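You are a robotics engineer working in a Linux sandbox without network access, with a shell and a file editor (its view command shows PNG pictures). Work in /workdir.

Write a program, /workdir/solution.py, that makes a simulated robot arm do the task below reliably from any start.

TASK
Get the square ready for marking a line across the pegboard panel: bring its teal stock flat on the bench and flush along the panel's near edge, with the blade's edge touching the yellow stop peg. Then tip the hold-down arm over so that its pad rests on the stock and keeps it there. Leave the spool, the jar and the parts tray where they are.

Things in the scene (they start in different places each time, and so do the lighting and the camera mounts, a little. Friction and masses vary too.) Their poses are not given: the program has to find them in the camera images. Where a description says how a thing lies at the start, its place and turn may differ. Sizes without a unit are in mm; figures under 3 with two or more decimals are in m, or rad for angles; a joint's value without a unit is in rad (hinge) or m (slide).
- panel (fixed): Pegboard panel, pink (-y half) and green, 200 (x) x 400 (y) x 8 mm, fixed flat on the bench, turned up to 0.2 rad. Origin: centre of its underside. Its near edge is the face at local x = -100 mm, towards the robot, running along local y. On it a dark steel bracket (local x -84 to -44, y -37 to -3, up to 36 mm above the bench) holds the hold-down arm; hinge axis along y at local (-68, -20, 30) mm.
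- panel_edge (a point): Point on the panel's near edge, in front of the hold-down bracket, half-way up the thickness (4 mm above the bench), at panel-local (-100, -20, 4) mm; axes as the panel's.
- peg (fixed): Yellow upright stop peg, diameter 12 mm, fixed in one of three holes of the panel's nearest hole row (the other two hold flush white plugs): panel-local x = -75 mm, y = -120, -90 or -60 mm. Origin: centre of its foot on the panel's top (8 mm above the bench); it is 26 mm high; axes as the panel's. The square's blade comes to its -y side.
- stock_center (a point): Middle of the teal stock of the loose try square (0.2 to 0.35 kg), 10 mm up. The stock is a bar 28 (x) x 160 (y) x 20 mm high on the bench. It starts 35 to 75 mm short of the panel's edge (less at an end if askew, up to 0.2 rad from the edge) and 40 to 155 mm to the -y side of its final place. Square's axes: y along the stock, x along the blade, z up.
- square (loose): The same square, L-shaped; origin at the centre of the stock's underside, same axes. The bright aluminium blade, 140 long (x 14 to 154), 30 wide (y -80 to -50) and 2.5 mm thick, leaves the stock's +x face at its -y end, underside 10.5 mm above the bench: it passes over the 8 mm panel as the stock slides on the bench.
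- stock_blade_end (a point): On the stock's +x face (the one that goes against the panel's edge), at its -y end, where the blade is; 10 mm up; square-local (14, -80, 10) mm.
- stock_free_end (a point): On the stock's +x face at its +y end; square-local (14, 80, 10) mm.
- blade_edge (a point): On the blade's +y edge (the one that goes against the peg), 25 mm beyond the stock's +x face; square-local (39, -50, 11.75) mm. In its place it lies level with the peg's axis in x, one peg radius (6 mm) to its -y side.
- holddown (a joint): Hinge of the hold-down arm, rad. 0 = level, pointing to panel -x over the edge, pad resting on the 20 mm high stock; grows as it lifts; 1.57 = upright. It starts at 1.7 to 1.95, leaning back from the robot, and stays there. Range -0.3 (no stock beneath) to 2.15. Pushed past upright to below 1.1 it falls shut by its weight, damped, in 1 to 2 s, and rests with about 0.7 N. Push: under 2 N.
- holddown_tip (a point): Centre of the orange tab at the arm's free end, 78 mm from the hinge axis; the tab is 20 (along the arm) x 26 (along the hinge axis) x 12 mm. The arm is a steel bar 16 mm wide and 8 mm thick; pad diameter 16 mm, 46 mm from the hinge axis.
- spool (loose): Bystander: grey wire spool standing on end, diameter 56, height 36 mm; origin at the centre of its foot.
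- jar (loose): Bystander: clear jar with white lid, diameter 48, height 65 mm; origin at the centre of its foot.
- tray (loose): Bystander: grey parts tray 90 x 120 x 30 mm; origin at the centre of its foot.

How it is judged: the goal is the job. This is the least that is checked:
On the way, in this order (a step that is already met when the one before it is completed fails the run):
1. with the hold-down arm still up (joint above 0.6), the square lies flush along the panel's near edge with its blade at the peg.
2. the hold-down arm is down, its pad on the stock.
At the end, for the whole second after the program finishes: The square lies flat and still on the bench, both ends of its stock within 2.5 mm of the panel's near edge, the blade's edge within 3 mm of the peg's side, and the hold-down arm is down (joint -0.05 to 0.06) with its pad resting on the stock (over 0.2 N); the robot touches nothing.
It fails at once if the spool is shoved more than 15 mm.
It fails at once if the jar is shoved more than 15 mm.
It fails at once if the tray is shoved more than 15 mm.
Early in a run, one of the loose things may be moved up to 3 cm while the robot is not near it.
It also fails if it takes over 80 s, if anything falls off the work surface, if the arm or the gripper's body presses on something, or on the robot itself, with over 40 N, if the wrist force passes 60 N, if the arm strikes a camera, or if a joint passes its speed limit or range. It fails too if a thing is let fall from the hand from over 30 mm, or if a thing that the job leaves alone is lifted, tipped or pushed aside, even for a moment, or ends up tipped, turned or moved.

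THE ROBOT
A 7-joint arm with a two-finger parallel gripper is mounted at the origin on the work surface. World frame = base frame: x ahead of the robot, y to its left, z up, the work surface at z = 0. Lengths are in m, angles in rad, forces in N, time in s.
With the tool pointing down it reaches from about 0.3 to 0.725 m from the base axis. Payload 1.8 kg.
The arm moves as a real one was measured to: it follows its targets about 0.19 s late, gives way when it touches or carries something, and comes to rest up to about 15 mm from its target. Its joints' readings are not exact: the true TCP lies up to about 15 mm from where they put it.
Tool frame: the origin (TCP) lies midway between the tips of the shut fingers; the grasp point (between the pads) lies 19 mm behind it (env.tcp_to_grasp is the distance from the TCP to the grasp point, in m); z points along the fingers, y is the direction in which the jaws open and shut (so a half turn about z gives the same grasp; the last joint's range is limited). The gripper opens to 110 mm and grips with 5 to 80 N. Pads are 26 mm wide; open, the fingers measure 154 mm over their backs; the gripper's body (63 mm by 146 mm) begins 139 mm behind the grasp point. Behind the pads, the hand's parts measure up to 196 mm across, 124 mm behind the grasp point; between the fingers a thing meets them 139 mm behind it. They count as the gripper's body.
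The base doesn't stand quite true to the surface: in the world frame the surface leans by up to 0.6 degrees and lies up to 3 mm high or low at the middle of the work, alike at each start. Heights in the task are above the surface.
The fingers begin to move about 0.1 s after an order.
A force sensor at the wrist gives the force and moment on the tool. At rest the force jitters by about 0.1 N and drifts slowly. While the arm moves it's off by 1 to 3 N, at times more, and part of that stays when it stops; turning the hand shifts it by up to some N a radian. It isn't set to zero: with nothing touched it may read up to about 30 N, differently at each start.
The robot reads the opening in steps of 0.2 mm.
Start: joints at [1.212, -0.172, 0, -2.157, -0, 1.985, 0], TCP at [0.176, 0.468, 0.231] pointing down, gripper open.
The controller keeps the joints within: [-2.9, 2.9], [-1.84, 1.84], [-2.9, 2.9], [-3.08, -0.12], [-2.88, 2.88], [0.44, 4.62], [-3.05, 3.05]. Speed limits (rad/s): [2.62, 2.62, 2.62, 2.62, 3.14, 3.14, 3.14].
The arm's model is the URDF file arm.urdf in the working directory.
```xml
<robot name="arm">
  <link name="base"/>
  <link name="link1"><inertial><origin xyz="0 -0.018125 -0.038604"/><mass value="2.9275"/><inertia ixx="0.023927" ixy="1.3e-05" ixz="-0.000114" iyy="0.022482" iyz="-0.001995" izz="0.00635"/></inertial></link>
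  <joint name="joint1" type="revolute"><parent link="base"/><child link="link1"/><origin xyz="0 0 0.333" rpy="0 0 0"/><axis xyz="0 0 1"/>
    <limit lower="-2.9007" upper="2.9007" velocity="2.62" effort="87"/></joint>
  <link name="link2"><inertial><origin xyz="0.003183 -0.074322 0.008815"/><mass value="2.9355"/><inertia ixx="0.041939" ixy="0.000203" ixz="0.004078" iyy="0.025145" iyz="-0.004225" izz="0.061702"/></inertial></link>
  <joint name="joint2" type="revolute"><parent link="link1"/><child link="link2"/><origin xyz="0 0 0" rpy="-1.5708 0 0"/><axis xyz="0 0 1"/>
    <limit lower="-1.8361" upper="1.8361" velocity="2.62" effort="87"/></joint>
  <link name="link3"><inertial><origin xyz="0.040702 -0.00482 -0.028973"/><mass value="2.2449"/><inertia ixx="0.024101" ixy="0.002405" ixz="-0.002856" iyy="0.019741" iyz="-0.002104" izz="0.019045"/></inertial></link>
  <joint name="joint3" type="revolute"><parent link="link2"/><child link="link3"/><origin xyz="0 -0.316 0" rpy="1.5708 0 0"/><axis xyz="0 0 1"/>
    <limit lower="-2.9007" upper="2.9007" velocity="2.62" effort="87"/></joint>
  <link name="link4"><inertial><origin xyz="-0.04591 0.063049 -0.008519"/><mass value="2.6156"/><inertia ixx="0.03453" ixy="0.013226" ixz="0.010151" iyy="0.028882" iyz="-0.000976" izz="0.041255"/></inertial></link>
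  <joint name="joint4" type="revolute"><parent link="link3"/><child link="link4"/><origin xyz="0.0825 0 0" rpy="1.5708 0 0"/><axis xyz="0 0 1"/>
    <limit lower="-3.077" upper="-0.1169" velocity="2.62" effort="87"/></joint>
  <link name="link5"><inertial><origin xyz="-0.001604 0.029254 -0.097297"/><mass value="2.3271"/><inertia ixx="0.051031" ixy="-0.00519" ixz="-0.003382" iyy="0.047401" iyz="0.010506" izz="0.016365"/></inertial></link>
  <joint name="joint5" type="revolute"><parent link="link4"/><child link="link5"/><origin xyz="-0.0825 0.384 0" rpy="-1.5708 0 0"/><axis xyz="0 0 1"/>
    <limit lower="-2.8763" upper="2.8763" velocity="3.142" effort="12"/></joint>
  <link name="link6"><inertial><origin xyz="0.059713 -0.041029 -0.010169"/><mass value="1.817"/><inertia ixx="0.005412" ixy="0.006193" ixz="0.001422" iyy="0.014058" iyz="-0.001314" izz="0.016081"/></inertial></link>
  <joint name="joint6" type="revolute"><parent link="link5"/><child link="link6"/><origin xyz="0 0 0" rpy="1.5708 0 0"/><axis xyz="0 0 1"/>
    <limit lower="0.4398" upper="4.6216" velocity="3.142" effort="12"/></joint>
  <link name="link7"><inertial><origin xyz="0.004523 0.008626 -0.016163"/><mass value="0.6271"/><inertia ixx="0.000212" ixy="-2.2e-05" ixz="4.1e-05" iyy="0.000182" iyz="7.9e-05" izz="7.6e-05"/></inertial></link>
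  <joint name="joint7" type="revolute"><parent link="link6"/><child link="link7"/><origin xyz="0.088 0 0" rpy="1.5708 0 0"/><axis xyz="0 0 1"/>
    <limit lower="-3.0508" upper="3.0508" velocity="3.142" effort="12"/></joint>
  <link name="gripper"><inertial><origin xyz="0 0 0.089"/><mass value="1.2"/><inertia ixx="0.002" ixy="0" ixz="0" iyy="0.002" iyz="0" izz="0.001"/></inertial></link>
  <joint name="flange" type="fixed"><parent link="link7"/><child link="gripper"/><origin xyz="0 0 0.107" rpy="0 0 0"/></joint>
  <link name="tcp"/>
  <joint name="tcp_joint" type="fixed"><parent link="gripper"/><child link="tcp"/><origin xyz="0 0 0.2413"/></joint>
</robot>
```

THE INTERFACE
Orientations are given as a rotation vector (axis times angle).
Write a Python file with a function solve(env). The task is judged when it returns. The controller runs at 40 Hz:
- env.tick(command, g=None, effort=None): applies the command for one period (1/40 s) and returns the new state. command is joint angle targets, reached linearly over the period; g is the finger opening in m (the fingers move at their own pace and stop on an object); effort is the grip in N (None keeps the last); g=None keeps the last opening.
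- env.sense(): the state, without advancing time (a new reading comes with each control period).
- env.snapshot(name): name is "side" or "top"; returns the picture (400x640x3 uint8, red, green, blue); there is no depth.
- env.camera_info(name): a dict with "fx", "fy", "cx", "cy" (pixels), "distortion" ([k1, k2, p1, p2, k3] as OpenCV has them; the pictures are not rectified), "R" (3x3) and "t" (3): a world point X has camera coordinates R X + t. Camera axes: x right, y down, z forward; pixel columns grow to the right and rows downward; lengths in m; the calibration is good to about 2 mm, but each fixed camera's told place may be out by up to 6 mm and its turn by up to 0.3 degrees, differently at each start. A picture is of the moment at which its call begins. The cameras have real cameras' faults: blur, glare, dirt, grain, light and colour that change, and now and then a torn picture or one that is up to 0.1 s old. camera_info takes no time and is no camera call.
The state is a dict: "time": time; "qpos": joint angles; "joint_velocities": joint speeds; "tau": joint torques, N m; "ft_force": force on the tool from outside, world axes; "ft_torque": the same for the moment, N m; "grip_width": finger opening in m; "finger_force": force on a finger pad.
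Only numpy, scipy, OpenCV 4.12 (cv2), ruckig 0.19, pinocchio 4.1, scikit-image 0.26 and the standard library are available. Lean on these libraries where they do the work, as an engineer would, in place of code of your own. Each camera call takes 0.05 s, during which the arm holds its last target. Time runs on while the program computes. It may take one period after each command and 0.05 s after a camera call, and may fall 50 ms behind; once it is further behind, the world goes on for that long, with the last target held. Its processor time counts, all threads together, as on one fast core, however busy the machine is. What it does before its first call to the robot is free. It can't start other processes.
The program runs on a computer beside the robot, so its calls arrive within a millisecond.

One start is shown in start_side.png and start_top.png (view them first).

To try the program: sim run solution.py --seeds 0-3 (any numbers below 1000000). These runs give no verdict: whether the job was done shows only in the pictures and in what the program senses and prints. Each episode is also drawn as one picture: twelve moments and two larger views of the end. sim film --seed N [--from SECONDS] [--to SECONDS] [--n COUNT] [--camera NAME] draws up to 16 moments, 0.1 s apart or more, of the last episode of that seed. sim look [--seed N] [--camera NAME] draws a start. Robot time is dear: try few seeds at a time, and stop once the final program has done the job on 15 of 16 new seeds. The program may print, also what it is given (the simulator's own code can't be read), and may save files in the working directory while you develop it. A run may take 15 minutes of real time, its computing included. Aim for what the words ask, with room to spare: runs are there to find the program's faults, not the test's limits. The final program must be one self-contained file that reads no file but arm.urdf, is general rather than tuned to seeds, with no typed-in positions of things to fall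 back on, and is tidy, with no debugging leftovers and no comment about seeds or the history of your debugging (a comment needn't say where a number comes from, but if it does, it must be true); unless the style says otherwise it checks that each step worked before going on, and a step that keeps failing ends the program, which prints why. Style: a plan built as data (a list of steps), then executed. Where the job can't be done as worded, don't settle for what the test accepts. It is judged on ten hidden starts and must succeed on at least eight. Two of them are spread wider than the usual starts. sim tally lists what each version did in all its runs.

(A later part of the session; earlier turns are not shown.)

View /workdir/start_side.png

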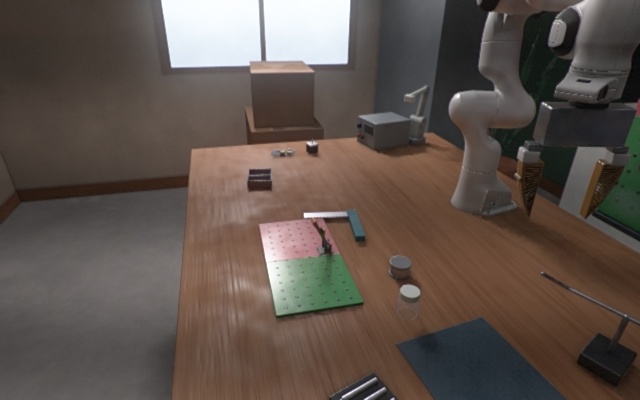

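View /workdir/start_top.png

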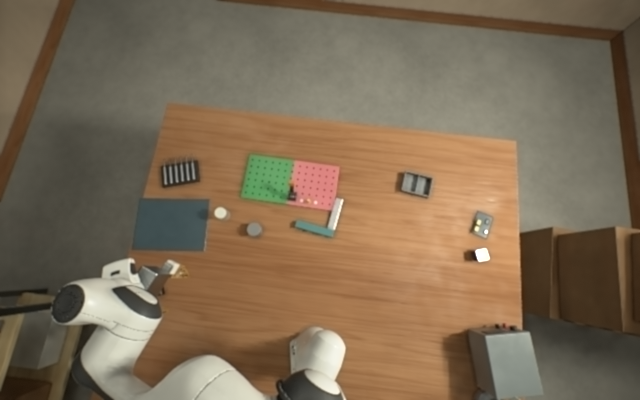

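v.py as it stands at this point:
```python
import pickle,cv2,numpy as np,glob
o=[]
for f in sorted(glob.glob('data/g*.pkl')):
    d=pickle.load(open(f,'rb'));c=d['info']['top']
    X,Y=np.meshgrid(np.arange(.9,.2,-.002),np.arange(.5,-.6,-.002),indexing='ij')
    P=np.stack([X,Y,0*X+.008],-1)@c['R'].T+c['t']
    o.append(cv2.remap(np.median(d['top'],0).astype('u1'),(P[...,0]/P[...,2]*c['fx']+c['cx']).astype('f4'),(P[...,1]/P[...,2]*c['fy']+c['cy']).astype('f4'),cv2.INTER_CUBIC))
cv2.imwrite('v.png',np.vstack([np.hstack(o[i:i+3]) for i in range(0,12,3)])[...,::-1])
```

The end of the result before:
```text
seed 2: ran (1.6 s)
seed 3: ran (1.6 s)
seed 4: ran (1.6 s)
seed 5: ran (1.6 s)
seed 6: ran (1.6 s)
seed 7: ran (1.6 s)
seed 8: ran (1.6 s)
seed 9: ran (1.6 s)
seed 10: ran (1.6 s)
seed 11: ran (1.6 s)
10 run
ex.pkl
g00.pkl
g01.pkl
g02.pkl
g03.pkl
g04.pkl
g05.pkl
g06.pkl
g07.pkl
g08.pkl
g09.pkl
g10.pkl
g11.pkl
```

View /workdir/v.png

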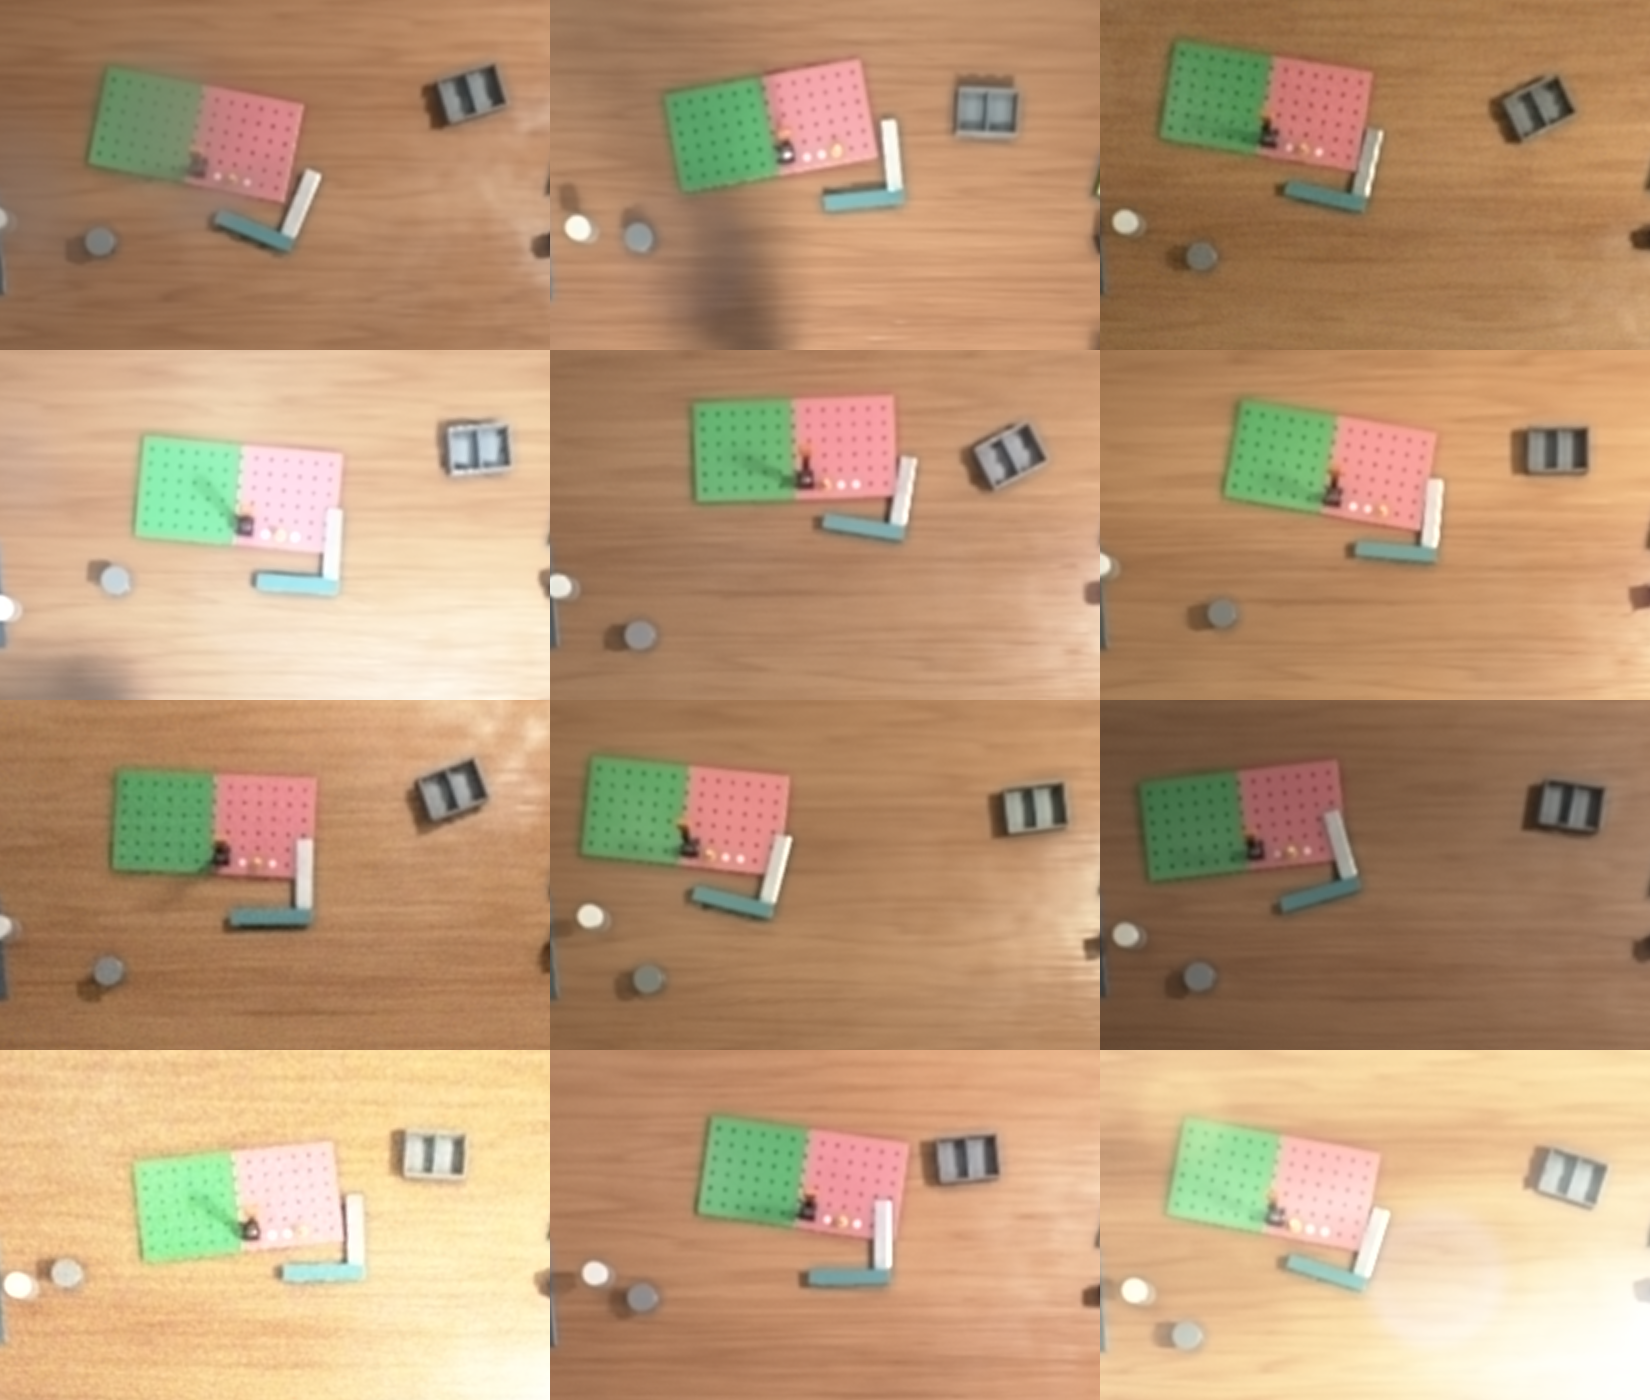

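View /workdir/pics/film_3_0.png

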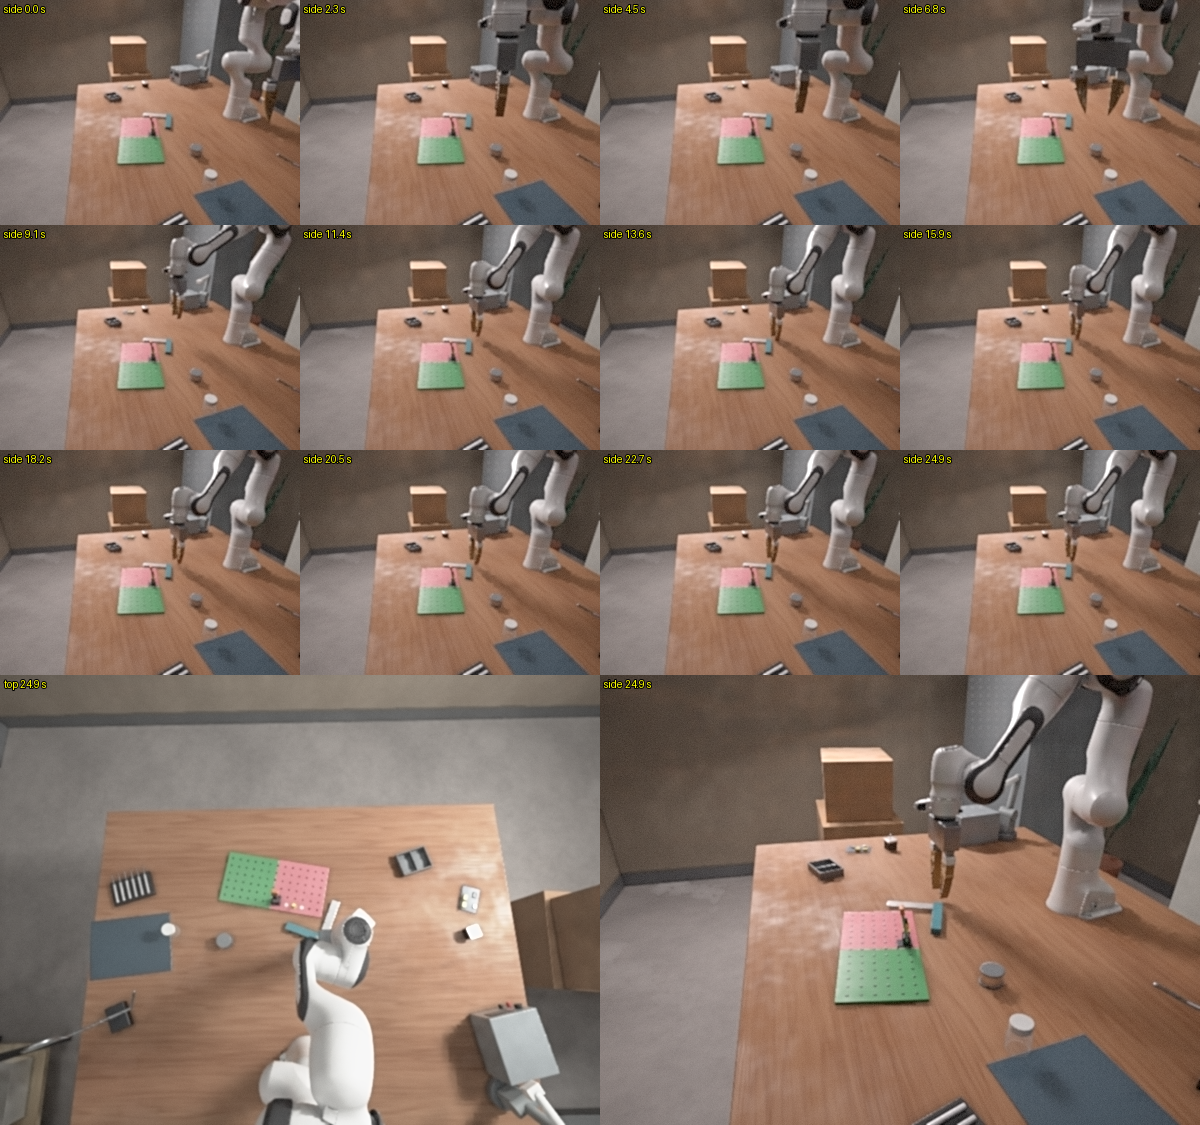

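```bash
cd /workdir; cat > solution.py <<'E'
"""Seat a try square against a pegboard panel and its stop peg, then shut the hold-down.

The cameras find things to a few millimetres; the last of it is done by touch, pushing the
square against its stops with the fingers.  PLAN, at the end of the file, lists the steps.
Places are in the panel's frame, in metres, unless they are said to be in the world's.
"""
from collections import deque
from dataclasses import dataclass
from typing import Callable, Optional

import cv2
import numpy as np
import pinocchio as pin
from ruckig import InputParameter, Ruckig, Synchronization, Trajectory
from scipy.ndimage import gaussian_filter1d, map_coordinates
from scipy.optimize import least_squares

# The parts.
PANEL_X, PANEL_Y, PANEL_TOP = 0.100, 0.200, 0.008       # half sizes, thickness
PEG_X, PEG_HOLES, PEG_RADIUS, PEG_TOP = -0.075, (-0.120, -0.090, -0.060), 0.006, 0.034
STOCK_X, STOCK_Y, STOCK_TOP = 0.014, 0.080, 0.020       # half sizes, height
BLADE_TIP, BLADE_EDGE, BLADE_TOP = 0.154, -0.050, 0.013
HINGE, LEVER_REACH = np.array([-0.068, -0.020, 0.030]), 0.078

# The hand.  A finger is a wedge: its sides are upright, its back slopes.
FINGER_SIDE = 0.013         # from the TCP to a finger's side
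FINGER_BACK = 0.008         # from the TCP to a shut finger's back, level with the stock's top
ALONG, ACROSS = 0.0, np.pi / 2      # the hand's turn with its jaws along or across the stock

# The motions.
DT = 1 / 40
PUSH_HEIGHT, HOP_HEIGHT, TRAVEL_HEIGHT, LEVER_HEIGHT = 0.006, 0.050, 0.155, 0.085
STANDOFF = 0.025            # room left between finger and stock when coming down
OVERTRAVEL = 0.045          # how far past the expected stop a push may be aimed
TOUCH_FORCE, SEAT_FORCE, ABORT_FORCE = 4.0, 7.0, 22.0
TIME_LIMIT = 80.0

X_AXIS, Y_AXIS, Z_AXIS = np.eye(3)


class StepFailed(Exception):
    """A step did not do its work; the text says why."""


def require(condition, reason):
    if not condition:
        raise StepFailed(reason)


def turn(angle):
    return pin.rpy.rpyToMatrix(0.0, 0.0, float(angle))


def place(pose, points):
    """Points given in a frame with the flat pose (x, y, angle), in that frame's parent."""
    return np.asarray(points, float) @ turn(pose[2]).T + [pose[0], pose[1], 0.0]


# ---------------------------------------------------------------- the arm

class Arm:
    """Moves the tool, pointing down, through world poses (x, y, z, turn).

    An integrator takes out the error that joint friction leaves.  It is held along the
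    direction of a push, so that the arm stays soft there.
    """
    LAG, GAIN = 0.19, 3.5
    MAX_TRIM = np.array([0.018, 0.018, 0.018, 0.05])
    DEAD_BAND = np.array([0.0004, 0.0004, 0.0004, 0.002])
    IK_JOINTS = [0, 1, 3, 4, 5, 6]      # the upper arm's roll is left alone

    def __init__(self, env):
        self.env = env
        self.model = pin.buildModelFromUrdf("arm.urdf")
        self.data = self.model.createData()
        self.tcp = self.model.getFrameId("tcp")
        self.state = env.sense()
        self.joints = np.array(self.state["qpos"])
        self.aim = self.read_pose()
        self.lagged = [self.aim.copy(), self.aim.copy()]
        self.trim = np.zeros(4)
        self.opening = None
        self.poses = deque([self.aim.copy()] * 7, maxlen=7)
        self.forces = deque([np.array(self.state["ft_force"])], maxlen=3)

    @property
    def pose(self):
        return self.poses[-1]

    @property
    def force(self):
        return np.mean(self.forces, axis=0)

    @property
    def velocity(self):
        return (self.poses[-1] - self.poses[0])[:3] / (DT * (len(self.poses) - 1))

    def tool_frame(self, joints):
        pin.framesForwardKinematics(self.model, self.data, np.asarray(joints))
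        return self.data.oMf[self.tcp]

    def read_pose(self):
        frame = self.tool_frame(self.state["qpos"])
        return np.r_[frame.translation, np.arctan2(frame.rotation[1, 0], frame.rotation[0, 0])]

    def outline(self):
        """Rods (end, end, radius) in the world that together cover the arm and the hand."""
        tool = self.tool_frame(self.state["qpos"])
        chain = [self.data.oMi[i].translation.copy() for i in (2, 3, 4, 5, 7)]
        chain.append(tool.act(np.array([0.0, 0.0, -0.22])))
        rods = [(a, b, 0.09) for a, b in zip(chain, chain[1:])]
        rods.append((tool.act(np.array([0.0, -0.06, -0.18])),
                     tool.act(np.array([0.0, 0.06, -0.18])), 0.055))
        for side in np.array([-0.5, 0.5]) * self.state["grip_width"]:
            rods.append((tool.act(np.array([0.0, side, -0.012])),
                         tool.act(np.array([0.0, side, -0.15])), 0.024))
        return rods

    def solve_joints(self, pose):
        rotation = pin.rpy.rpyToMatrix(np.pi, 0.0, pose[3])
        joints = self.joints.copy()
        for _ in range(3):
            frame = self.tool_frame(joints)
            error = np.r_[pose[:3] - frame.translation, pin.log3(rotation @ frame.rotation.T)]
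            jacobian = pin.computeFrameJacobian(self.model, self.data, joints, self.tcp,
                                                pin.LOCAL_WORLD_ALIGNED)
            joints[self.IK_JOINTS] += np.linalg.solve(jacobian[:, self.IK_JOINTS], error)
        require(np.all(joints > self.model.lowerPositionLimit + 0.02)
                and np.all(joints < self.model.upperPositionLimit - 0.02)
                and np.all(np.abs(joints - self.joints) < self.model.velocityLimit * DT),
                "the place is out of the arm's reach")
        return joints

    def tick(self, aim, soft=None):
        """One control period; `soft` is the direction in which the integrator is held."""
        self.joints = self.solve_joints(aim + self.trim)
        self.aim = np.array(aim)
        self.state = self.env.tick(self.joints, self.opening)
        self.poses.append(self.read_pose())
        self.forces.append(np.array(self.state["ft_force"]))
        share = DT / (self.LAG / 2 + DT / 2)
        self.lagged[0] += share * (self.aim - self.lagged[0])
        self.lagged[1] += share * (self.lagged[0] - self.lagged[1])
        error = self.lagged[1] - self.pose
        if soft is not None:
            error[:3] -= soft * (soft @ error[:3])
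        error -= np.clip(error, -self.DEAD_BAND, self.DEAD_BAND)
        haste = np.linalg.norm((self.aim - self.lagged[1]) * [1, 1, 1, 0.2]) / (0.1 * self.LAG)
        self.trim = np.clip(self.trim + self.GAIN * DT * error / (1 + haste ** 2),
                            -self.MAX_TRIM, self.MAX_TRIM)

    def move(self, goal, speed=0.4, soft=None, guard=ABORT_FORCE):
        """Go in a straight line; back off and fail if something is in the way."""
        request = InputParameter(4)
        request.current_position = list(self.aim)
        request.target_position = list(goal)
        request.max_velocity = [speed] * 3 + [1.6]
        request.max_acceleration = [0.9] * 3 + [5.0]
        request.max_jerk = [8.0] * 3 + [40.0]
        request.synchronization = Synchronization.Phase
        path = Trajectory(4)
        Ruckig(4).calculate(request, path)
        start, tare = self.aim.copy(), self.force
        for t in np.arange(DT, path.duration + DT, DT):
            self.tick(np.array(path.at_time(min(t, path.duration))[0]), soft)
            if np.linalg.norm(self.force - tare) > guard:
                self.move(start, guard=np.inf)
                raise StepFailed("the hand ran into something")

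    def settle(self, tolerance=0.002, patience=1.0):
        for _ in range(round(patience / DT)):
            self.tick(self.aim)
            if (np.linalg.norm((self.pose - self.aim)[:3]) < tolerance
                    and np.linalg.norm(self.velocity) < 10 * tolerance):
                return

    def wait(self, seconds):
        for _ in range(round(seconds / DT)):
            self.tick(self.aim)

    def advance(self, direction, brisk, limit, stop_force, speeds=(0.06, 0.022)):
        """Feel along a direction, briskly at first, for at most `limit`.

        Returns the tool's place if something firm stopped it, or else None.
        """
        start, tare = self.aim.copy(), self.force
        gone = speed = 0.0
        while gone < limit:
            wanted = speeds[0] if gone < brisk else speeds[1]
            speed += np.clip(wanted - speed, -0.3 * DT, 0.3 * DT)
            gone += speed * DT
            self.tick(start + np.r_[direction * gone, 0.0], soft=direction)
            resistance = (tare - self.force) @ direction
            stalled = self.velocity @ direction < 0.5 * speed
            if resistance > (stop_force if stalled else 2 * stop_force):
                return self.pose[:3].copy()
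            if np.linalg.norm(self.force - tare) > ABORT_FORCE:
                self.back_off(direction, 0.01)
                raise StepFailed("the hand jammed")
        return None

    def back_off(self, direction, distance):
        """Let go of a contact made along `direction`."""
        excess = (self.aim - self.pose)[:3] @ direction
        self.move(self.aim - np.r_[direction * (excess + distance), 0.0],
                  soft=direction, guard=np.inf)


# ---------------------------------------------------------------- the cameras

class Camera:
    """One fixed camera and its latest picture."""

    def __init__(self, name, info):
        self.name = name
        self.matrix = np.array([[info["fx"], 0, info["cx"]], [0, info["fy"], info["cy"]], [0, 0, 1]])
        self.distortion = np.array(info["distortion"], float)
        self.rotation, self.shift = np.array(info["R"]), np.array(info["t"])
        self.centre = -self.rotation.T @ self.shift
        self.correction = np.zeros(6)       # small turn and shift, in the camera's axes
        self.picture = self.colour = self.clear = None

    def project(self, points, correction=None):
        correction = self.correction if correction is None else correction
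        local = np.reshape(points, (-1, 3)) @ self.rotation.T + self.shift
        pixels = cv2.projectPoints(local, correction[:3].copy(), correction[3:].copy(),
                                   self.matrix, self.distortion)[0]
        return pixels.reshape(np.shape(points)[:-1] + (2,))

    def take(self, frames, rods, bench_points):
        """Keep the frames' median, scaled so the bench is white, and mask the robot out."""
        picture = np.median(frames, axis=0).astype(np.float32) + 4
        self.clear = np.ones(picture.shape[:2], np.float32)
        for a, b, radius in rods:
            points = np.linspace(a, b, 12)
            depths = (points @ self.rotation.T + self.shift)[:, 2]
            for pixel, depth in zip(self.project(points), depths):
                cv2.circle(self.clear, pixel.round().astype(int).tolist(),
                           round(self.matrix[0, 0] * radius / depth), 0, -1)
        pixels = self.project(bench_points)
        bench = sample(picture, pixels)[sample(self.clear, pixels) > 0.5]
        self.picture = picture / np.median(bench, axis=0)
        red, green, blue = np.moveaxis(self.picture, -1, 0)
        self.colour = np.dstack([green - red, blue - green])    # nil on the bench, lit or shaded


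def sample(image, pixels):
    where = [pixels[..., 1], pixels[..., 0]]
    if image.ndim == 2:
        return map_coordinates(image, where, order=1)
    return np.stack([sample(image[..., i], pixels) for i in range(image.shape[2])], axis=-1)


def grid(x_range, y_range, z, step):
    x, y = np.meshgrid(np.arange(*x_range, step), np.arange(*y_range, step), indexing="ij")
    return np.dstack([x, y, np.full_like(x, z)])


def best_match(view, points, step, half_size, paint, angles):
    """The pose (x, y, angle) at which a painted pattern best fits a view, and how well."""
    cells = np.round(np.array(half_size) / step)
    offsets = grid((-cells[0], cells[0] + 1), (-cells[1], cells[1] + 1), 0.0, 1.0) * step
    best = (-1.0, None)
    for angle in angles:
        local = offsets @ turn(angle)
        pattern = paint(local[..., 0], local[..., 1]).astype(np.float32)
        scores = cv2.matchTemplate(view.astype(np.float32), pattern, cv2.TM_CCOEFF_NORMED)
        _, score, _, (column, row) = cv2.minMaxLoc(scores)
        if score > best[0]:
            best = (score, np.r_[points[row + int(cells[0]), column + int(cells[1]), :2], angle])
    return best[1], best[0]


def paint_panel(x, y):
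    inside = (np.abs(x) < PANEL_X) & (np.abs(y) < PANEL_Y)
    return inside[..., None] * np.where(y[..., None] > 0, [0.8, -0.2], [-0.2, 0.5])


def paint_square(x, y):
    stock = (np.abs(x) < STOCK_X) & (np.abs(y) < STOCK_Y)
    blade = (x >= STOCK_X) & (y > -STOCK_Y) & (y < BLADE_EDGE)
    return stock + 0.4 * blade


# Edges as (from, to, bottom, top), with the part on the left going from `from` to `to`.
PANEL_EDGES = [((-PANEL_X, PANEL_Y), (-PANEL_X, -PANEL_Y), 0.0, PANEL_TOP),
               ((-PANEL_X, -PANEL_Y), (PANEL_X, -PANEL_Y), 0.0, PANEL_TOP),
               ((PANEL_X, -PANEL_Y), (PANEL_X, PANEL_Y), 0.0, PANEL_TOP),
               ((PANEL_X, PANEL_Y), (-PANEL_X, PANEL_Y), 0.0, PANEL_TOP),
               ((-0.04, 0.0), (PANEL_X, 0.0), PANEL_TOP, PANEL_TOP)]
SQUARE_EDGES = [((-STOCK_X, STOCK_Y), (-STOCK_X, -STOCK_Y), 0.0, STOCK_TOP),
                ((-STOCK_X, -STOCK_Y), (STOCK_X, -STOCK_Y), 0.0, STOCK_TOP),
                ((STOCK_X, BLADE_EDGE), (STOCK_X, STOCK_Y), PANEL_TOP, STOCK_TOP),
                ((STOCK_X, STOCK_Y), (-STOCK_X, STOCK_Y), 0.0, STOCK_TOP),
                ((STOCK_X, -STOCK_Y), (BLADE_TIP, -STOCK_Y), BLADE_TOP, BLADE_TOP),
                ((BLADE_TIP, -STOCK_Y), (BLADE_TIP, BLADE_EDGE), BLADE_TOP, BLADE_TOP),
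                ((BLADE_TIP, BLADE_EDGE), (0.05, BLADE_EDGE), BLADE_TOP, BLADE_TOP)]


def find_edges(camera, edges, to_world, reach):
    """Search `reach` pixels either side of a part's edges for the sharpest change of colour.

    Returns the points on the part, their normals in the picture, and the pixels found.
    """
    points, tangents = [], []
    for start, end, bottom, top in edges:
        start, end = np.r_[start, top], np.r_[end, top]
        length = np.linalg.norm(end - start)
        tangent = (end - start) / length
        foot, outside = to_world([start, start + np.cross(tangent, Z_AXIS)])
        if (camera.centre - foot) @ (outside - foot) > 0:       # the side face shows too
            start[2] = (bottom + top) / 2
        along = np.linspace(0.007, length - 0.007, max(3, round(length / 0.008)))
        points += [start + s * tangent for s in along]
        tangents += [tangent] * len(along)
    points = np.array(points)
    pixels = camera.project(to_world(points))
    tangents = camera.project(to_world(points + 0.001 * np.array(tangents))) - pixels
    tangents /= np.linalg.norm(tangents, axis=1, keepdims=True)
    normals = tangents[:, ::-1] * [1, -1]
    offsets = np.arange(-reach - 2, reach + 2.01, 0.1)
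    lines = pixels[:, None] + offsets[:, None] * normals[:, None]
    profiles = sum(sample(camera.colour, lines + s * tangents[:, None]) for s in (-0.7, 0, 0.7)) / 3
    change = np.linalg.norm(gaussian_filter1d(profiles, 7, axis=1, order=1), axis=2)
    change[:, np.abs(offsets) > reach] = 0
    found = offsets[change.argmax(axis=1)]
    good = ((np.abs(found) < reach - 0.15) & (change.max(axis=1) > 0.003)
            & (sample(camera.clear, lines).min(axis=1) > 0.5))
    return points[good], normals[good], (pixels + found[:, None] * normals)[good]


def edge_errors(camera, edges_found, to_world, correction=None):
    points, normals, pixels = edges_found
    if not len(points):
        return np.zeros(0)
    return np.sum((camera.project(to_world(points), correction) - pixels) * normals, axis=1)


class Sight:
    """Finds the panel, the peg, the square and the hold-down with both cameras."""
    BENCH = grid((0.25, 0.90), (-0.55, 0.55), PANEL_TOP, 0.006)
    CAMERA_DOUBT = np.array([0.003] * 3 + [0.004] * 3)      # of a camera's told turn and place

    def __init__(self, env):
        self.env = env
        self.cameras = [Camera(name, env.camera_info(name)) for name in ("top", "side")]
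        self.panel = None       # its pose in the world

    def look(self, rods, count=3):
        for camera in self.cameras:
            frames = [self.env.snapshot(camera.name) for _ in range(count)]
            camera.take(frames, rods, self.BENCH[::4, ::4])

    def to_world(self, points):
        return place(self.panel, points)

    def hues(self, points):
        """Greenness and blueness at world points, from whichever cameras see them."""
        total, weight = 0.0, 1e-3
        for camera in self.cameras:
            pixels = camera.project(points)
            clear = sample(camera.clear, pixels)[..., None]
            brightness = sample(camera.picture, pixels).mean(axis=-1, keepdims=True)
            total = total + clear * sample(camera.colour, pixels) / (brightness + 0.1)
            weight = weight + clear
        return total / weight

    def find_panel(self):
        """Fit the panel's pose, and correct the cameras so that both agree with it."""
        self.panel, score = best_match(self.hues(self.BENCH), self.BENCH, 0.006, (0.15, 0.24),
                                       paint_panel, np.arange(-0.45, 0.46, 0.03))
        require(score > 0.5, "the panel is not to be seen")

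        def errors(values):
            corrections = values[3:].reshape(-1, 6)
            return np.concatenate(
                [edge_errors(camera, edges, lambda p: place(values[:3], p), correction)
                 for camera, edges, correction in zip(self.cameras, found, corrections)]
                + [0.5 * (corrections / self.CAMERA_DOUBT).ravel()])

        for reach in (6, 3, 2):
            found = [find_edges(c, PANEL_EDGES, self.to_world, reach) for c in self.cameras]
            guess = np.concatenate([self.panel] + [c.correction for c in self.cameras])
            fit = least_squares(errors, guess, loss="soft_l1", f_scale=0.5, x_scale=0.003, ftol=1e-4)
            self.panel = fit.x[:3]
            for camera, correction in zip(self.cameras, fit.x[3:].reshape(-1, 6)):
                camera.correction = correction
        require(np.sum(np.abs(fit.fun) < 1) > 100, "the panel's outline does not fit")

    def find_peg(self):
        """The y of the hole that looks yellowest."""
        def yellowness(y):
            total = 0.0
            for camera, weight in zip(self.cameras, (1.0, 0.3)):
                points = np.linspace([PEG_X, y, PANEL_TOP + 0.008], [PEG_X, y, PEG_TOP], 5)
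                pixels = camera.project(self.to_world(points))
                total -= weight * sample(camera.colour, pixels)[:, 1].mean()
            return total

        return max(PEG_HOLES, key=yellowness)

    def find_square(self):
        """The square's pose (x, y, angle) in the panel's frame."""
        points = grid((-0.34, -0.04), (-0.48, 0.18), 0.015, 0.004)
        hues = self.hues(self.to_world(points))
        teal = np.clip(np.minimum(hues[..., 0], 2 * hues[..., 1]), 0, None)
        pose, score = best_match(teal, points, 0.004, (0.06, 0.10), paint_square,
                                 np.arange(-0.6, 0.61, 0.04))
        require(score > 0.4, "the square is not to be seen")

        def placed(at):
            return lambda p: self.to_world(place(at, p))

        def errors(at):
            return np.concatenate([edge_errors(camera, edges, placed(at))
                                   for camera, edges in zip(self.cameras, found)])

        for reach in (3, 2, 1.5):
            found = [find_edges(c, SQUARE_EDGES, placed(pose), reach) for c in self.cameras]
            require(sum(len(edges[0]) for edges in found) > 25, "the square's edges are hidden")
            pose = least_squares(errors, pose, loss="soft_l1", f_scale=0.4,
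                                 x_scale=[0.001, 0.001, 0.01], ftol=1e-4).x
        return pose

    def find_lever(self):
        """The hold-down's angle: the one at which its bar is darkest against its surroundings."""
        angles = np.arange(-0.3, 2.15, 0.03)
        directions = np.stack([-np.cos(angles), 0 * angles, np.sin(angles)], axis=1)
        bars = HINGE + directions[:, None] * np.linspace(0.025, 0.064, 10)[:, None]
        camera = self.cameras[1]
        shade = np.log(camera.picture.max(axis=2))
        darkness = -sample(shade, camera.project(self.to_world(bars))).mean(axis=1)
        return angles[darkness.argmax()]


# ---------------------------------------------------------------- the job

class Job:
    """What is known so far, and the actions and checks that the plan is made of."""

    def __init__(self, env):
        self.arm, self.sight = Arm(env), Sight(env)
        self.peg_y = self.square = None
        self.offset = np.zeros(3)       # the arm's reading less the tool's true place, as felt
        self.bench_felt = False

    def hand_pose(self, point, angle):
        """The world pose to aim at, for the tool to be at a point of the panel's frame."""
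        return np.r_[self.sight.to_world(point + self.offset), self.sight.panel[2] + angle]

    def reading(self, world_point):
        return (world_point - np.r_[self.sight.panel[:2], 0.0]) @ turn(self.sight.panel[2])

    def heading(self, direction):
        return turn(self.sight.panel[2]) @ direction / np.linalg.norm(direction)

    def find_square(self):
        self.sight.look(self.arm.outline())
        self.square = self.sight.find_square()

    def gaps(self):
        """From each end of the stock to the panel's edge, and from the blade to the peg."""
        ends = place(self.square, [[STOCK_X, -STOCK_Y, 0], [STOCK_X, STOCK_Y, 0]])
        peg = (np.array([PEG_X, self.peg_y, 0]) - np.r_[self.square[:2], 0]) @ turn(self.square[2])
        return -PANEL_X - ends[:, 0], peg[1] - PEG_RADIUS - BLADE_EDGE

    def rise(self, height):
        goal = self.arm.aim.copy()
        if goal[2] < height + self.offset[2]:
            goal[2] = height + self.offset[2]
            self.arm.move(goal, guard=np.inf)

    def go_over(self, point, angle, height):
        """Rise, and cross to above a point; a long way is crossed above everything."""
        goal = self.hand_pose(np.r_[point[:2], height], angle)
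        far = np.linalg.norm((goal - self.arm.aim)[:2]) > 0.22
        self.rise(TRAVEL_HEIGHT if far else height)
        if self.arm.aim[2] > goal[2] + 0.02:
            self.arm.move(self.hand_pose(np.r_[point[:2], TRAVEL_HEIGHT], angle))
        self.arm.move(goal)

    def get_behind(self, stance, opening):
        """Hover at stance(square), look again in case the square has moved, and come down."""
        self.rise(HOP_HEIGHT)
        self.arm.opening = opening
        for _ in range(4):
            point, angle = stance(self.square)
            self.go_over(point, angle, HOP_HEIGHT)
            self.arm.settle(0.004)
            self.find_square()
            if np.linalg.norm(stance(self.square)[0] - point) < 0.012:
                break
        else:
            raise StepFailed("the square does not stay where it was seen")
        point, angle = stance(self.square)
        self.go_over(point, angle, HOP_HEIGHT)
        self.land()
        return point

    def land(self):
        """Feel for the bench, then hold the fingertips just above it."""
        doubt = 0.008 if self.bench_felt else 0.022
        drop = self.arm.aim[2] - self.offset[2]
        touch = self.arm.advance(-Z_AXIS, drop - doubt, drop + doubt + 0.02, TOUCH_FORCE, (0.07, 0.025))
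        require(touch is not None, "the fingers did not find the bench")
        self.arm.back_off(-Z_AXIS, PUSH_HEIGHT)
        require(touch[2] - self.offset[2] < doubt, "the fingers came down on something")
        self.offset[2], self.bench_felt = touch[2], True
        self.arm.settle()

    def push_home(self, direction, axis, start, stop):
        """Push from `start` until the square stops, with the tool at about `stop` on an axis."""
        heading, distance = self.heading(direction), stop - start[axis]
        contact = self.arm.advance(heading, distance - 0.008, distance + OVERTRAVEL, SEAT_FORCE)
        self.arm.back_off(heading, 0.012)
        require(contact is not None, "the square met no stop")
        offset = self.reading(contact)[axis] - stop
        require(abs(offset) < 0.028, f"the square stopped {offset * 1000:+.0f} mm from its place")
        self.offset[axis] = offset

    def stand_clear(self):
        """Swing away from the side camera, out of the top camera's view of the square."""
        self.rise(TRAVEL_HEIGHT)
        x, y, _ = self.sight.to_world([-PANEL_X, self.peg_y, 0.0])
        bearing = np.arctan2(y, x) - 0.55
        self.arm.move(np.r_[0.40 * np.cos(bearing), 0.40 * np.sin(bearing), self.arm.aim[2:]])
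        self.arm.settle(0.005)

    # Actions.

    def survey(self):
        self.sight.look(self.arm.outline(), count=5)
        self.sight.find_panel()
        self.peg_y = self.sight.find_peg()
        self.square = self.sight.find_square()

    def overhang(self):
        """How far the stock's blade end lies beyond the panel's end."""
        return -PANEL_Y - place(self.square, [0, -STOCK_Y, 0])[1]

    def slide_alongside(self):
        """Push the stock's end with the flat of a finger's back, along the stock's own line."""
        if self.overhang() < 0.02:
            return
        self.get_behind(lambda square: (
            place(square, [0.004, -STOCK_Y - FINGER_BACK - STANDOFF, 0]), square[2] + ALONG), 0.0)
        heading, distance = self.heading(turn(self.square[2]) @ Y_AXIS), STANDOFF + self.overhang()
        self.arm.advance(heading, distance, distance, SEAT_FORCE)
        self.arm.wait(Arm.LAG)
        self.arm.back_off(heading, 0.012)
        self.rise(HOP_HEIGHT)

    def push_flush(self):
        """Push the stock's back with both fingers, spread, so that it turns square as it goes."""
        def stance(square):
            back = place(square, [[-STOCK_X, -0.05, 0], [-STOCK_X, 0.05, 0]])
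            return np.array([back[:, 0].min() - FINGER_SIDE - STANDOFF, back[:, 1].mean(), 0]), ALONG

        start = self.get_behind(stance, 0.08)
        self.push_home(X_AXIS, 0, start, -PANEL_X - 2 * STOCK_X - FINGER_SIDE)

    def push_to_peg(self):
        """Push the stock's end, behind the square's weight so that its free end hugs the edge."""
        start = self.get_behind(lambda square: (
            place(square, [-0.001, -STOCK_Y - FINGER_SIDE - STANDOFF, 0]), ACROSS), 0.0)
        self.push_home(Y_AXIS, 1, start, self.peg_y - PEG_RADIUS - BLADE_EDGE - STOCK_Y - FINGER_SIDE)

    def press_flush(self):
        """Press the stock home at one place, leaning a little towards the peg."""
        start = self.get_behind(lambda square: (
            place(square, [-STOCK_X - FINGER_BACK - 0.015, -0.015, 0]), ACROSS), 0.0)
        self.push_home(X_AXIS + 0.1 * Y_AXIS, 0, start, -PANEL_X - 2 * STOCK_X - FINGER_BACK)
        self.stand_clear()

    def tip_lever(self):
        """Come down behind the hold-down's tab and draw it over until it falls."""
        behind = np.array([HINGE[0] + 0.072, HINGE[1], LEVER_HEIGHT])
        stroke = 0.072 + 0.052
        self.arm.opening = 0.0
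        self.go_over(behind, ACROSS, TRAVEL_HEIGHT)
        self.arm.settle(0.005)
        self.arm.move(self.hand_pose(behind, ACROSS), speed=0.1, guard=10.0)
        self.arm.settle()
        heading = self.heading(-X_AXIS)
        contact = self.arm.advance(heading, stroke, stroke, SEAT_FORCE)
        if contact is not None:
            self.arm.back_off(heading, 0.012)
        self.arm.wait(0.4)
        self.stand_clear()
        require(contact is None, "the hold-down would not move")

    # Checks.

    def check_alongside(self):
        self.find_square()
        require(self.overhang() < 0.035, "the blade still lies beyond the panel's end")

    def check_flush(self):
        self.find_square()
        require(self.gaps()[0].max() < 0.008, "the stock did not reach the panel's edge")

    def check_at_peg(self):
        self.find_square()
        require(abs(self.gaps()[1]) < 0.010, "the blade did not reach the peg")

    def check_seated(self):
        self.find_square()
        ends, peg = self.gaps()
        print(f"seen gaps: stock {ends[0] * 1000:.1f} and {ends[1] * 1000:.1f} mm, "
              f"peg {peg * 1000:.1f} mm")
        require(ends.max() < 0.0025 and abs(peg) < 0.003, "the square is not seated")

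    def check_held(self):
        self.check_seated()
        angle = self.sight.find_lever()
        require(abs(angle) < 0.25, f"the hold-down stands at {angle:.2f} rad")


# ---------------------------------------------------------------- the plan

@dataclass(frozen=True)
class Step:
    name: str
    action: Callable
    check: Optional[Callable] = None
    seconds: float = 10.0               # the step is not begun with less time left than this
    redo_from: Optional[str] = None     # where to go back to if it fails; itself if None
    tries: int = 3


PLAN = [
    Step("find the parts", Job.survey, seconds=3),
    Step("slide the square alongside the panel", Job.slide_alongside, Job.check_alongside),
    Step("push the stock to the edge", Job.push_flush, Job.check_flush),
    Step("push the blade to the peg", Job.push_to_peg, Job.check_at_peg),
    Step("press the stock flush", Job.press_flush, Job.check_seated,
         redo_from="push the blade to the peg"),
    Step("tip the hold-down", Job.tip_lever, Job.check_held),
]


def solve(env):
    job = Job(env)
    names = [step.name for step in PLAN]
    failures = dict.fromkeys(names, 0)
    index = 0
    while index < len(PLAN):
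        step = PLAN[index]
        if env.sense()["time"] + step.seconds > TIME_LIMIT:
            print(f"stopped: no time is left to {step.name}")
            break
        try:
            step.action(job)
            if step.check:
                step.check(job)
        except StepFailed as reason:
            failures[step.name] += 1
            print(f"failed to {step.name}: {reason}")
            if failures[step.name] == step.tries:
                print(f"stopped after {step.tries} tries")
                break
            index = names.index(step.redo_from or step.name)
        else:
            print(f"{env.sense()['time']:.1f} s, done: {step.name}")
            index += 1
    job.rise(TRAVEL_HEIGHT)
E
cat > tv.py <<'E'
import pickle,cv2,numpy as np,glob,time,solution as S
np.set_printoptions(precision=1,suppress=True,linewidth=200)
class Env:
    def __init__(s,d): s.d=d;s.i=0
    def camera_info(s,n): return s.d['info'][n]
    def snapshot(s,n): s.i+=1; return s.d[n][s.i%len(s.d[n])]
    def sense(s): return dict(qpos=np.array([1.212,-.172,0,-2.157,0,1.985,0]),ft_force=np.zeros(3),grip_width=.11,time=0)
def draw(job,half=(60,45),k=5,lines=True):
    o=[]
    for c in job.sight.cameras:
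        ctr=c.project(job.sight.to_world([-.08,job.square[1]*.7,0])).astype(int)-half
        im=np.clip(c.picture*[170,125,90]*(0.7+.3*c.clear[...,None]),0,255).astype('u1')[ctr[1]:ctr[1]+2*half[1],ctr[0]:ctr[0]+2*half[0]]
        im=cv2.resize(im,None,fx=k,fy=k,interpolation=cv2.INTER_CUBIC)
        P=lambda p:tuple(((c.project(job.sight.to_world(p))-ctr+.5)*k-.5).round().astype(int).tolist())
        if lines:
            for a,b,_,z in S.PANEL_EDGES: cv2.line(im,P([*a,z]),P([*b,z]),(0,0,255))
            for a,b,_,z in S.SQUARE_EDGES: cv2.line(im,P(S.place(job.square,[*a,z])),P(S.place(job.square,[*b,z])),(255,0,0))
            cv2.circle(im,P([S.PEG_X,job.peg_y,S.PEG_TOP]),9,(0,0,0))
        o.append(im)
    return np.hstack(o)
if __name__=='__main__':
    o=[]
    for f in sorted(glob.glob('data/g*.pkl')):
        j=S.Job(Env(pickle.load(open(f,'rb'))));t=time.process_time();j.survey();t=time.process_time()-t
        cams=j.sight.cameras;r=[]
        for c in cams:
            j.sight.cameras=[c];r.append((j.sight.find_square()-j.square)*1e3)
        j.sight.cameras=cams
        print(f,'%.2f'%t,j.sight.panel*1e3,j.peg_y,j.square*1e3,*r,'%.2f'%j.sight.find_lever(),cams[0].correction*1e3,cams[1].correction*1e3)
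        o.append(draw(j,(55,42),4))
    cv2.imwrite('v.png',np.vstack([np.hstack(o[i:i+2]) for i in range(0,12,2)])[...,::-1])
E
python tv.py
```

View /workdir/v.png

```text
data/g00.pkl 0.46 [ 632.2  107.8 -194.3] -0.09 [-167.7 -153.4 -185.1] [-0.8 -0.1 -1.7] [0.7 1.3 4.3] 1.71 [-1.1 -0.7  0.9 -0.4 -2.3  1.5] [ 5.4  2.2 -4.5  2.3  8.4  3.8]
data/g01.pkl 0.45 [654.7  56.  176.7] -0.12 [-180.9 -156.6  -79.8] [ 1.3 -0.  -0.9] [-1.6 -0.7  4.4] 1.80 [-1.7 -0.3 -1.  -2.9  2.9  3.7] [ 5.9 -0.1 -1.5 -2.5  4.7  8.9]
Traceback (most recent call last):
  File "/workdir/tv.py", line 27, in <module>
    j.sight.cameras=[c];r.append((j.sight.find_square()-j.square)*1e3)
                                  ~~~~~~~~~~~~~~~~~~~^^
  File "/workdir/solution.py", line 420, in find_square
    require(sum(len(edges[0]) for edges in found) > 25, "the square's edges are hidden")
    ~~~~~~~^^^^^^^^^^^^^^^^^^^^^^^^^^^^^^^^^^^^^^^^^^^^^^^^^^^^^^^^^^^^^^^^^^^^^^^^^^^^^
  File "/workdir/solution.py", line 47, in require
    raise StepFailed(reason)
solution.StepFailed: the square's edges are hidden
```

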